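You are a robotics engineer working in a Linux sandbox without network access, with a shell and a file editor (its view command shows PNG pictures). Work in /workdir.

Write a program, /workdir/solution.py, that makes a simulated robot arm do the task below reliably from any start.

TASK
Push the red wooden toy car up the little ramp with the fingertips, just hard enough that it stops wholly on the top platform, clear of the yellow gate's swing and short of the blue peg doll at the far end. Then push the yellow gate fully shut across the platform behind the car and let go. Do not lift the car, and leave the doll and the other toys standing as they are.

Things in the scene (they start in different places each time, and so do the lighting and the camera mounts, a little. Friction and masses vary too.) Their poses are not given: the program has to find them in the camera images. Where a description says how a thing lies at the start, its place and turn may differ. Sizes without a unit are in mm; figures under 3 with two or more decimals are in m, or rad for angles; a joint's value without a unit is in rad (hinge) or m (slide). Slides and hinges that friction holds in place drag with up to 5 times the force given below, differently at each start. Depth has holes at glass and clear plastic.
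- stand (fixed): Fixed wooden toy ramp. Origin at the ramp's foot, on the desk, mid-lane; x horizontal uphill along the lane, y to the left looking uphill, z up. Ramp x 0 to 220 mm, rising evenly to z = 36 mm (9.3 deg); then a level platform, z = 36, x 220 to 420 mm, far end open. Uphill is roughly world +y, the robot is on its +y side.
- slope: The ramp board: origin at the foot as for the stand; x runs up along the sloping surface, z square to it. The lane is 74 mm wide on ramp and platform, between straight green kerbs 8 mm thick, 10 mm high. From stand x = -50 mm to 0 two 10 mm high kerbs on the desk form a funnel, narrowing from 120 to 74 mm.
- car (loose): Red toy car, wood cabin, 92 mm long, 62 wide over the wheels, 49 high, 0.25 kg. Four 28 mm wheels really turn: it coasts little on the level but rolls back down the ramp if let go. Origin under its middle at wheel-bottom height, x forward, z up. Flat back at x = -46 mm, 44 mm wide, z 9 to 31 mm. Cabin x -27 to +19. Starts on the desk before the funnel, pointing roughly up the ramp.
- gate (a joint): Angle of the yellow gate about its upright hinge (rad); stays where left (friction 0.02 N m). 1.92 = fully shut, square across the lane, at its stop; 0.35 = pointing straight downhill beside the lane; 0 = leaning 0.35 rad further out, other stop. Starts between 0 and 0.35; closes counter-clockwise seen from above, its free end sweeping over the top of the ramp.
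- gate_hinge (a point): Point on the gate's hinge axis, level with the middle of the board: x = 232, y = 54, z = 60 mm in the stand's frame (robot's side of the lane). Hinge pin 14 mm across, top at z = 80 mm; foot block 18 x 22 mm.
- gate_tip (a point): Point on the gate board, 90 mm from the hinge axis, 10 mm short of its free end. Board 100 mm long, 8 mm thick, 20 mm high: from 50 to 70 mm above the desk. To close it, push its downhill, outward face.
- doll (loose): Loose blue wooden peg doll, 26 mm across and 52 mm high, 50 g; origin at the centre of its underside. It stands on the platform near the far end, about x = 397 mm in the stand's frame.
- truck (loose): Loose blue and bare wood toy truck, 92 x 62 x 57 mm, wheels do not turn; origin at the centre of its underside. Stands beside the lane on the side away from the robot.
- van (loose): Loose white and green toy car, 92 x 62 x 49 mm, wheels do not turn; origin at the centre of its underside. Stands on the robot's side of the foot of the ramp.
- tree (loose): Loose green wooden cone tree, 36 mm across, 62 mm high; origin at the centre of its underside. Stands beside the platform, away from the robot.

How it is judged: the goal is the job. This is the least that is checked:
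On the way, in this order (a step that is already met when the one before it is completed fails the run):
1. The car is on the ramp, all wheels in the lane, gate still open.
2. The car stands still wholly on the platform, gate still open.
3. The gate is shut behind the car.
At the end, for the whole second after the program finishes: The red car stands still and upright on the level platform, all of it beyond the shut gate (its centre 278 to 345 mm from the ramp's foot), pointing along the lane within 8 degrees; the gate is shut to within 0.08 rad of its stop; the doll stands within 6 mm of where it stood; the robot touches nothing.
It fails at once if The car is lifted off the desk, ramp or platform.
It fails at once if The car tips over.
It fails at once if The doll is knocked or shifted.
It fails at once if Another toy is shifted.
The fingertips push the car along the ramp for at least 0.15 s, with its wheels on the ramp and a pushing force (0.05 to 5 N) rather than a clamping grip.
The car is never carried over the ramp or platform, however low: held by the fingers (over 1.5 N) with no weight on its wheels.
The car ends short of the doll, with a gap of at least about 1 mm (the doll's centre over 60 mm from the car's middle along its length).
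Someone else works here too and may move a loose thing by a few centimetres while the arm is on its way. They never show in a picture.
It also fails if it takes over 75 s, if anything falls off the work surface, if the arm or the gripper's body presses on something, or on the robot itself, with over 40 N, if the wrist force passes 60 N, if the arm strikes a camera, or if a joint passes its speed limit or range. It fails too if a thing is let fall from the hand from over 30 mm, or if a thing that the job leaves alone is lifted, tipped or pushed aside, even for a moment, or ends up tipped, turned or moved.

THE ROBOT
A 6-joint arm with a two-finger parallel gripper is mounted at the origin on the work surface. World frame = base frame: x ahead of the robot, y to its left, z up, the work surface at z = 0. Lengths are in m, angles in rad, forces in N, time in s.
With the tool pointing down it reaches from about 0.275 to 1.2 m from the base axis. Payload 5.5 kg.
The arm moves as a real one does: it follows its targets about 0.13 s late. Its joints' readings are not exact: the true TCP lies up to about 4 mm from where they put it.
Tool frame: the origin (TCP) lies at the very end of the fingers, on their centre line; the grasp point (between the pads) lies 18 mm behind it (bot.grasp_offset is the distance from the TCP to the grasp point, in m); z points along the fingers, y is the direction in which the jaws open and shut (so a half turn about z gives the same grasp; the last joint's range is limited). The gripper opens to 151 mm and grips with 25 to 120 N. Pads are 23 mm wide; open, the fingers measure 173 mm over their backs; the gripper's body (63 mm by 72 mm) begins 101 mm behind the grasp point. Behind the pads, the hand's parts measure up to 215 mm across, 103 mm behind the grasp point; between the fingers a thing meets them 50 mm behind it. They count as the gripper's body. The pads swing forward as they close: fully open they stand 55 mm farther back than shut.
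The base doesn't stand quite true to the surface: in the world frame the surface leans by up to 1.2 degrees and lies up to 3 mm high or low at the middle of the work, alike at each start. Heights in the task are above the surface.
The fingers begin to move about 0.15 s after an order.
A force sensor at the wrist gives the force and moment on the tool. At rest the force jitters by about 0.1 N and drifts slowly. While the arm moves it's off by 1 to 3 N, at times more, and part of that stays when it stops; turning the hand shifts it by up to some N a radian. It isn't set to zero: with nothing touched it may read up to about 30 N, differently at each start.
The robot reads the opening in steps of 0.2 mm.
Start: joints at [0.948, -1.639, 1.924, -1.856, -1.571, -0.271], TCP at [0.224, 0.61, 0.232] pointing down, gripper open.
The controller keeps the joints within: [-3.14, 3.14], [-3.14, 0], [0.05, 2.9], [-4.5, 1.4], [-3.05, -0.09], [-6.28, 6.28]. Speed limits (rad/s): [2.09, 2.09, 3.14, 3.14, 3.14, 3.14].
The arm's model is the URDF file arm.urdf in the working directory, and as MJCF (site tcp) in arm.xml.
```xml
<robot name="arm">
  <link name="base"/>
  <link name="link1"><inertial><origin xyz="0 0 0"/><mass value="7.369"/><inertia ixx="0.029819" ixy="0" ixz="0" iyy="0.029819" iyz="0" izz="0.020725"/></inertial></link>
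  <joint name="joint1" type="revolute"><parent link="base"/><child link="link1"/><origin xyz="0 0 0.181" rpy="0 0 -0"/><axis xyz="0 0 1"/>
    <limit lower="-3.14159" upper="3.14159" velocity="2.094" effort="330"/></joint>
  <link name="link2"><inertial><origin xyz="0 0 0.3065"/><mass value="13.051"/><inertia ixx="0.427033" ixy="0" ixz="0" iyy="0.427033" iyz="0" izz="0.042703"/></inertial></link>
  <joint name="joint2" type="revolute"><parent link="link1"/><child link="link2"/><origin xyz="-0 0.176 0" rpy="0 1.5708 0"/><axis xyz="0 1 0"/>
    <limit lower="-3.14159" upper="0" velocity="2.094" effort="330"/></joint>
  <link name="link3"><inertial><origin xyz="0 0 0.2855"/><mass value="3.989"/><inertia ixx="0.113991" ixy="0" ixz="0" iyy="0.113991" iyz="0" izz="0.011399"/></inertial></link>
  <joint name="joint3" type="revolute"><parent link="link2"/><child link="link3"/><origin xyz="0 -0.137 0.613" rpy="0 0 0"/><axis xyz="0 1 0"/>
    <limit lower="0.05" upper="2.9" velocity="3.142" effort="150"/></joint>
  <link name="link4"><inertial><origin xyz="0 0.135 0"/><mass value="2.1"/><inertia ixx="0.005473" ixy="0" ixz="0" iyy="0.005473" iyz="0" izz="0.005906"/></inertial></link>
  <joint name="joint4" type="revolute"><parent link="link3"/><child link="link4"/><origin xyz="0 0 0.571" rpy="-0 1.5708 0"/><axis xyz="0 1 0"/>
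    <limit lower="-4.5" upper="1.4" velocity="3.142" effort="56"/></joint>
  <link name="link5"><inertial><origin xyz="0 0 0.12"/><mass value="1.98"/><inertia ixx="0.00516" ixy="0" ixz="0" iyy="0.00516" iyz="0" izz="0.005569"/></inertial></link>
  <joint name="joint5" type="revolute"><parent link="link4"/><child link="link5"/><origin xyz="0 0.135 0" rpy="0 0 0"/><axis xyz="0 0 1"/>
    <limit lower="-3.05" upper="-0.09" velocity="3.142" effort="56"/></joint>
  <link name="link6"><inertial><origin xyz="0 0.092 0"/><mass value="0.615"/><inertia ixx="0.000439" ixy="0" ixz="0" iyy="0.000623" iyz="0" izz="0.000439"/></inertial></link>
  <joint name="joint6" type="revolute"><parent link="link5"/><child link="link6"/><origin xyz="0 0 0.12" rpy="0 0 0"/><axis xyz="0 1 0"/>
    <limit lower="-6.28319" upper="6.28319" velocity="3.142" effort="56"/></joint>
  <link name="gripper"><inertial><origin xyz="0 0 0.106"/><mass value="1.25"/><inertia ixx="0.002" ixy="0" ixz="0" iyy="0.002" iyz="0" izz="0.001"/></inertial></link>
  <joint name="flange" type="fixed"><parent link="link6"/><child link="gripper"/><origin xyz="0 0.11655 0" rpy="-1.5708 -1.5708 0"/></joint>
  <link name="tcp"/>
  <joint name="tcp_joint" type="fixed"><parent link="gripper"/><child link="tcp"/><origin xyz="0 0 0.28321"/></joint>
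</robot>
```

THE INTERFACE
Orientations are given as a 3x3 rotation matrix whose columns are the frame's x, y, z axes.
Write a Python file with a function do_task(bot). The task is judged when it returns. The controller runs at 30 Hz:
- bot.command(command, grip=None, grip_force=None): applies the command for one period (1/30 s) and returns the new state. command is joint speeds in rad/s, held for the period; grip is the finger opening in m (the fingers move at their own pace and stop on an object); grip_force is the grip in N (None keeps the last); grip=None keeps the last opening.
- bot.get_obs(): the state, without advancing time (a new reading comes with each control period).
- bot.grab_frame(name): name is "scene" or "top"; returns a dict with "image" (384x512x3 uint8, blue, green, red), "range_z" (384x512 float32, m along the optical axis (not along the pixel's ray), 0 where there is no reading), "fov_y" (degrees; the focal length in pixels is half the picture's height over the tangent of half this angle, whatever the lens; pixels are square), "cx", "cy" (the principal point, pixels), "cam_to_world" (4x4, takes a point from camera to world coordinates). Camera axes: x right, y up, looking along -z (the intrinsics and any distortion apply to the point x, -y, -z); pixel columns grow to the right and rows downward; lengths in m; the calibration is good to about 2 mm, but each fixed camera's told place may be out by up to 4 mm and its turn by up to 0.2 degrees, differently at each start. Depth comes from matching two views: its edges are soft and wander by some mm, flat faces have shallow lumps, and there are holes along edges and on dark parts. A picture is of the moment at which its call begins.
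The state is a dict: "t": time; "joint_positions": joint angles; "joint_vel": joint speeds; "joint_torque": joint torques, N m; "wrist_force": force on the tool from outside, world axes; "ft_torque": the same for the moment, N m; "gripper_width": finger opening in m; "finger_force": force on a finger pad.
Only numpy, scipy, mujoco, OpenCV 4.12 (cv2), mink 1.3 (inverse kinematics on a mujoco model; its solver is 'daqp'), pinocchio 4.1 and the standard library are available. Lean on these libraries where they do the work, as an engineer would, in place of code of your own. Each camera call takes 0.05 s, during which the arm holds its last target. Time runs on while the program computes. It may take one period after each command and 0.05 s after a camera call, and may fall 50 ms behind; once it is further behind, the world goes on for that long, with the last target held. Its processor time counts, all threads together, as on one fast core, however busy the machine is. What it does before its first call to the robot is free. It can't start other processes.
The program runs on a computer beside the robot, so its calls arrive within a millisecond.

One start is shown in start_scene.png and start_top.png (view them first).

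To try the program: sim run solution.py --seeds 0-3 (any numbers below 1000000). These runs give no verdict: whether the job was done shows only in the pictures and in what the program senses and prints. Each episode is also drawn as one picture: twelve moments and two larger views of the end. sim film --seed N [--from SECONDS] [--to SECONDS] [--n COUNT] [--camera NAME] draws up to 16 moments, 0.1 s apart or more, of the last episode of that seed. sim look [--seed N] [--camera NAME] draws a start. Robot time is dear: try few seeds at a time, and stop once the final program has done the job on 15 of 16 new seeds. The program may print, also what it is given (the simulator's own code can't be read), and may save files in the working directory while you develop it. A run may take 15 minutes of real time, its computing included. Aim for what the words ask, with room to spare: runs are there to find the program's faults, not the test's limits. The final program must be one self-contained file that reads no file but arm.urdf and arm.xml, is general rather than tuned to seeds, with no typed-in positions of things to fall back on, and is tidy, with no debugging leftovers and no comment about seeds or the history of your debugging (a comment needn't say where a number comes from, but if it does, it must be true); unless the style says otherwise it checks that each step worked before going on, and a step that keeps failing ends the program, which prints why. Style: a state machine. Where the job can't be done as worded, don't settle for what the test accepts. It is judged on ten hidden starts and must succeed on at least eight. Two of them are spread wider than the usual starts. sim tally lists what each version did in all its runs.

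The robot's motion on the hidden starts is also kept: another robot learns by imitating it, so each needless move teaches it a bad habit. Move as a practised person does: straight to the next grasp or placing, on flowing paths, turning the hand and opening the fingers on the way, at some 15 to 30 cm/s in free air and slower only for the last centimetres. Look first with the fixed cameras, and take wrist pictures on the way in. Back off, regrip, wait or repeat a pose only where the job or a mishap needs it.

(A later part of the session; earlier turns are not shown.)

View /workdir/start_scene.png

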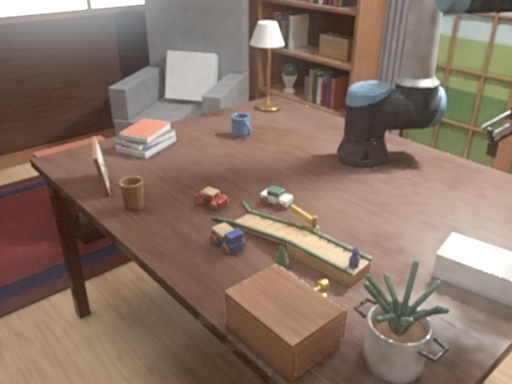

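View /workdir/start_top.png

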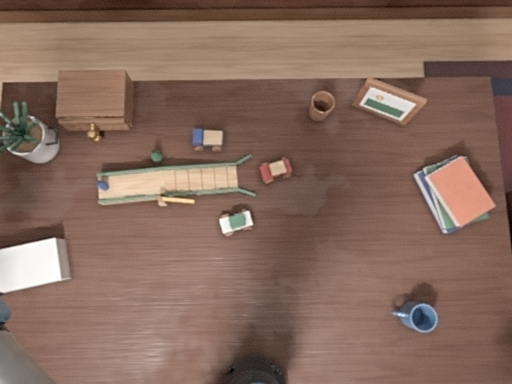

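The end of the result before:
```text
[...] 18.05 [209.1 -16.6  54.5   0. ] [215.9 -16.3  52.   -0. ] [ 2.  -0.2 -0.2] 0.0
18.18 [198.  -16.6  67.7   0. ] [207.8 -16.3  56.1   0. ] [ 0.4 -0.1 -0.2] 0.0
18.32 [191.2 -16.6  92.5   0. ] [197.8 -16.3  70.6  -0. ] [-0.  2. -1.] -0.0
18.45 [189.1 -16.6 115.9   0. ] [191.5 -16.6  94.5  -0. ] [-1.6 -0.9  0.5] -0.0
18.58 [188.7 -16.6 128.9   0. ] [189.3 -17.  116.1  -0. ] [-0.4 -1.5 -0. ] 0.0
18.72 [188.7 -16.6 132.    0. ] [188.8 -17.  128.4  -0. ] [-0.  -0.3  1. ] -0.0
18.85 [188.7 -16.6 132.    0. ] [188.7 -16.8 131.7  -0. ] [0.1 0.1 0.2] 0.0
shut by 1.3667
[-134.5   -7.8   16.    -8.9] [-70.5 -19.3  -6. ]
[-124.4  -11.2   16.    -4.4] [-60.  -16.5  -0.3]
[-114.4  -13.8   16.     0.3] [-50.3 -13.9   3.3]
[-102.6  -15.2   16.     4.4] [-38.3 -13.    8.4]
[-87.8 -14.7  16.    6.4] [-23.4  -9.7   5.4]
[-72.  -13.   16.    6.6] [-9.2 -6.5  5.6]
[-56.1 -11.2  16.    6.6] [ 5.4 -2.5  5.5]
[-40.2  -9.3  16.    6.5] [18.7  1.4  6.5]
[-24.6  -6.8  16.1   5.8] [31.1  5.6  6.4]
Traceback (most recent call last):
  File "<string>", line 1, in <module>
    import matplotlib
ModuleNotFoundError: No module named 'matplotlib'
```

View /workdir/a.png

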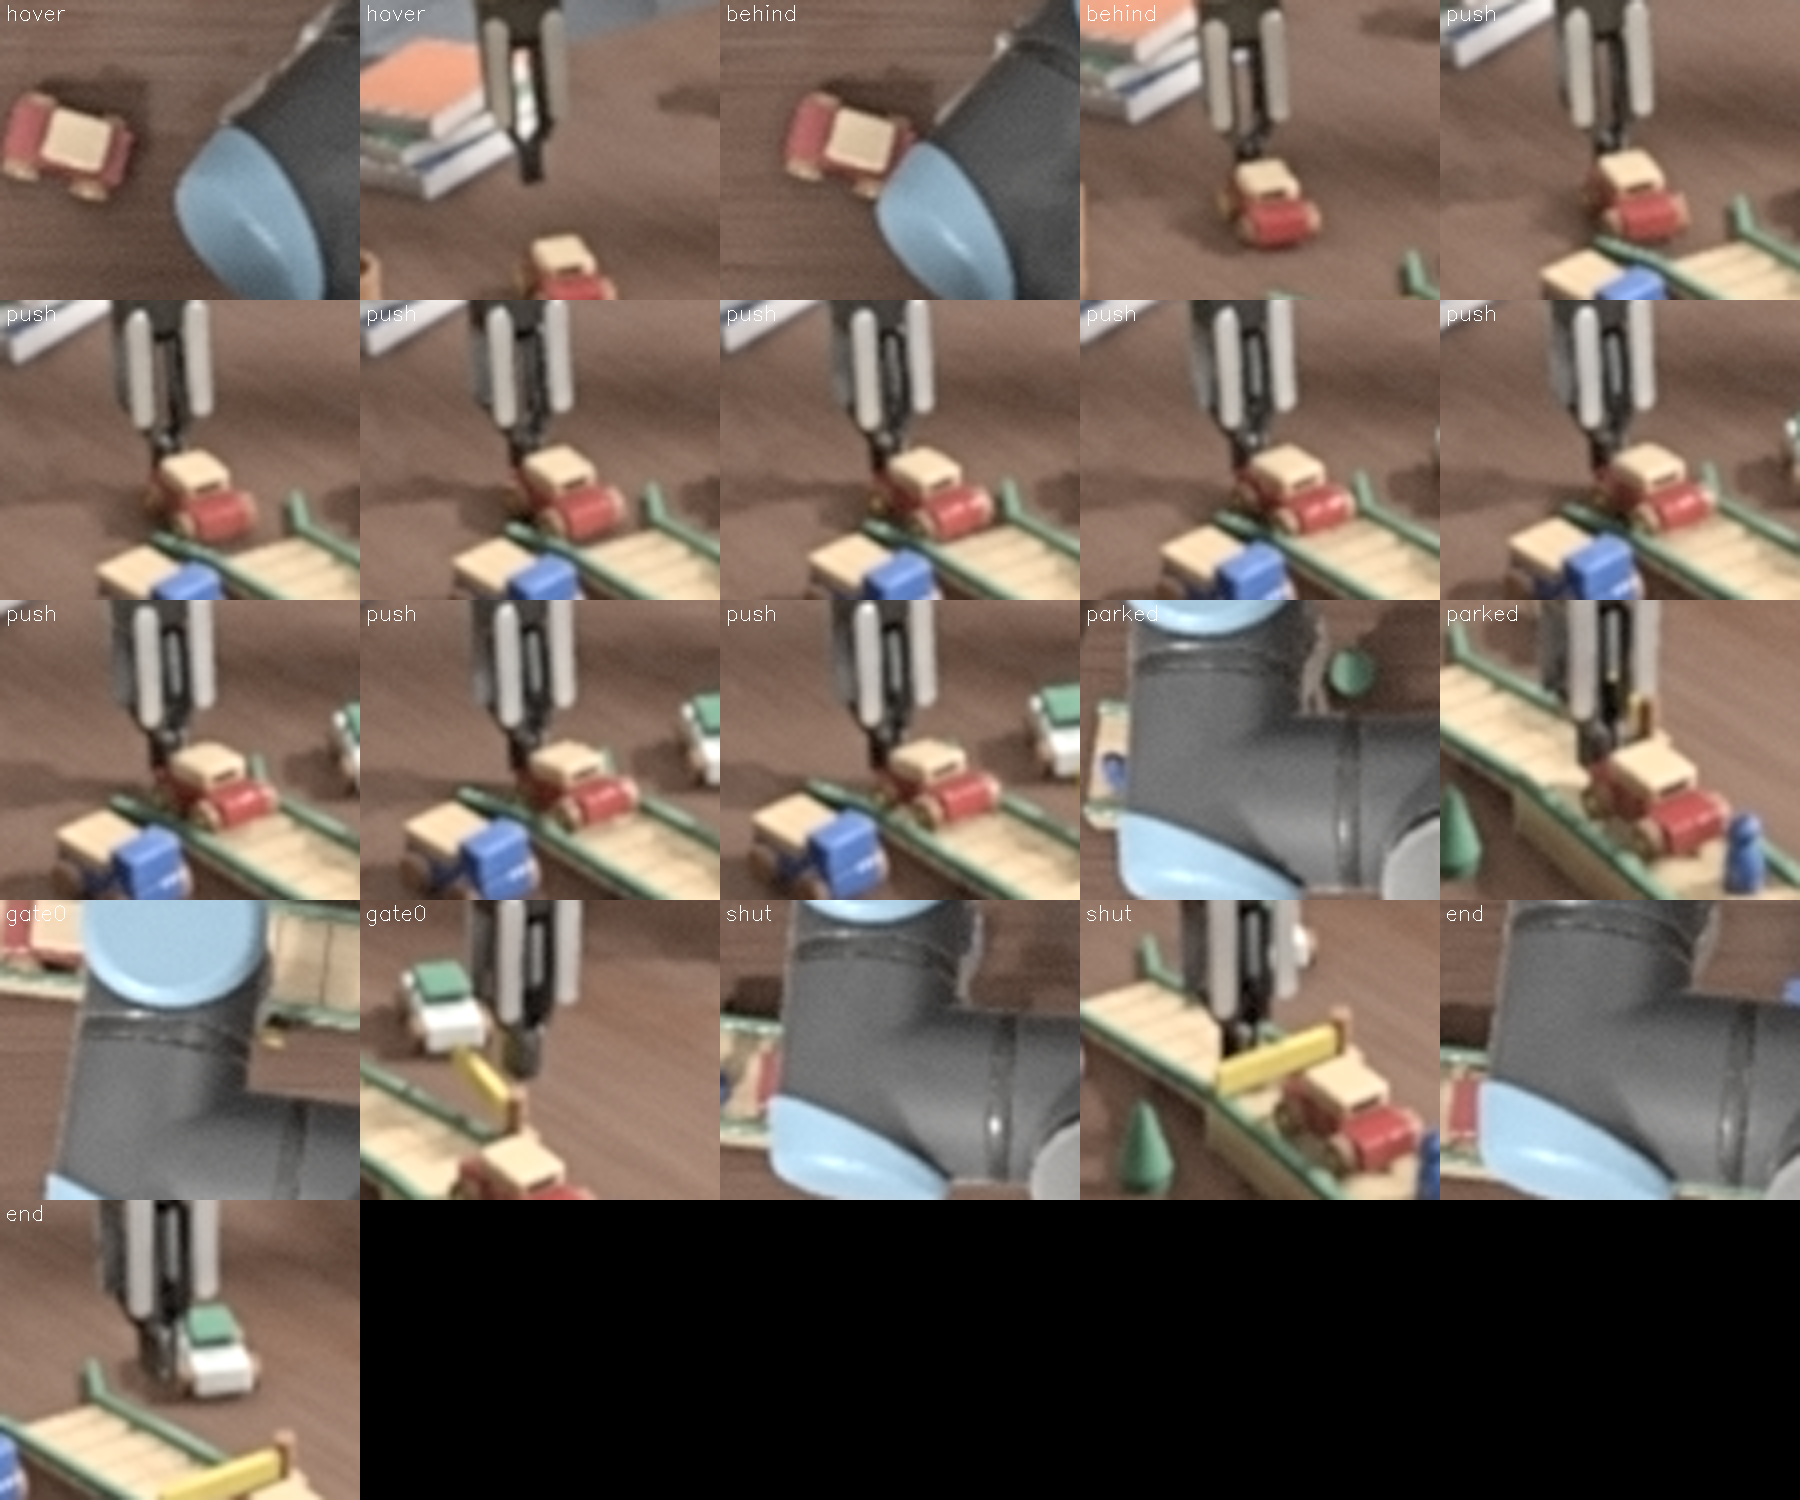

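```bash
cd /workdir; cat > exp2.py <<'E'

def do_task(bot):
    import pickle
    np.set_printoptions(suppress=True,precision=1,linewidth=150)
    arm=Arm(bot);U=[1e3,1e3,57.3];ims=[]
    top,scene=View(bot.grab_frame('top')),View(bot.grab_frame('scene'))
    S=find_stand(top,scene); arm.work_in(S)
    car=find_car(top,(-.35,.02),0); c0=find_car(scene,(-.35,.02),0);print(car*U);b=car-c0;f0=arm.force
    def look(n):
        arm.hold(.3);v=View(bot.grab_frame('scene'),scene.pose)
        c=v.project(arm.pose[:3]).astype(int);ims.append(cv2.resize(v.image[c[1]-40:c[1]+35,c[0]-45:c[0]+45],None,fx=4,fy=4,interpolation=cv2.INTER_CUBIC))
        c=find_car(v,(-.35,.05),0)+b;print(n,c*U,arm.pose*[1e3,1e3,1e3,57.3],arm.force-f0,arm.obs['gripper_width'],arm.obs['finger_force']);return c
    arm.grip=0.012
    def behind(d,z): return np.r_[car[:2]-(CAR_HALF_LENGTH+TIP_HALF[0]+d)*heading(car[2]),z,car[2]]
    arm.follow(curve(arm.pose,behind(.05,.2),behind(.05,.07),speed=FREE_SPEED));car=look('hover')
    arm.follow(curve(arm.pose,behind(.05,.016),behind(.0,.016),speed=.08))
    for k in range(2):
        P=[]
        for i in range(25):
            P.append(np.r_[behind(0,.016),.06]);car=car+np.r_[.001*heading(car[2]),.001/.25]
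        arm.follow(P);print('want',car*U);c=look('steer')
    car=c;p=arm.pose
    def over(c,z): return np.r_[c[:2]-.004*heading(c[2]),z,c[2]]
    arm.follow(curve(p,p+[-.02,0,.01,0],p+[-.02,0,.08,0],over(car,.08),speed=.15));arm.grip=.066;arm.hold(.6)
    arm.follow(curve(arm.pose,over(car,.033),speed=.08));look('down')
    for w in(.046,.043):
        arm.grip=w;arm.hold(.5);look('cage')
    car=car+[-.04,.04,.25];print('want',car*U)
    arm.follow(curve(arm.pose,over(car,.033),speed=.06));look('moved')
    car=np.array([-.12,0,0]);print('want',car*U)
    arm.follow(curve(arm.pose,over(car,.033),speed=.06));look('moved')
    arm.grip=.066;arm.hold(.4);arm.follow(curve(arm.pose,over(car,.09),speed=.1));look('free')
    cv2.imwrite('a.png',np.vstack([np.hstack(ims[i:i+3]) for i in(0,3,6)]))
E
cat perc.py motion.py exp2.py > e2.py; sim run e2.py --seeds 5
```

View /workdir/a.png

```text
seed 5: ran (18.27 s, 0.16 s of it while the program computed)
  peaks (forces smoothed over 0.04 s; joint_speed as a share of its limit): {'wrist_N': 1.4, 'joint_speed': 0.33}
  printed:
    cams [5.7 1.7 8.3] [ 0.9 -1.1  2.4]
    [-167.9   -0.3  -11.1]
    hover [-169.2   -0.3  -10.7] [-273.4   20.5   70.   -11.1] [-0.  -0.  -0.2] 0.011984 0.0
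    want [-144.5   -3.7   -4.9]
    steer [-141.5   -4.5  -12. ] [-202.7    1.5   16.    -5.2] [-0.1  0.1 -0.1] 0.011984 0.06135049950216853
    want [-119.5   -4.7    0.8]
    steer [-115.2   -8.8  -11.4] [-178.    -5.3   16.     0.6] [-0.2  0.  -0.1] 0.011984 0.060705523274009465
    down [-110.5   -9.5  -14.8] [-119.1   -8.    33.   -11.4] [-0.  -0.2 -0. ] 0.065912 0.0
    cage [-114.   -12.3   -7.6] [-119.1   -8.    33.   -11.4] [-0.2 -0.1  0.1] 0.04601 0.0
    cage [-113.4  -11.6   -8.6] [-119.1   -8.    33.   -11.4] [-0.1  0.   0.1] 0.043014 0.0
    want [-155.2   31.2    2.9]
    moved [-155.    29.4    0.9] [-159.2   31.    33.     2.9] [ 0.  -0.4 -0.3] 0.043014 0.2457553893327713
    want [-120.    0.    0.]
    moved [-127.     3.4   -0.7] [-124.    0.   33.    0.] [-0.3  0.8  0.5] 0.043014 0.3595044929534197
    free [-125.3    4.4   -1.4] [-124.    0.   90.    0.] [-0.1 -0.   0.1] 0.065912 0.0
seed 5 drawn, picture: /workdir/pics/film_11_5.png
1 run
```

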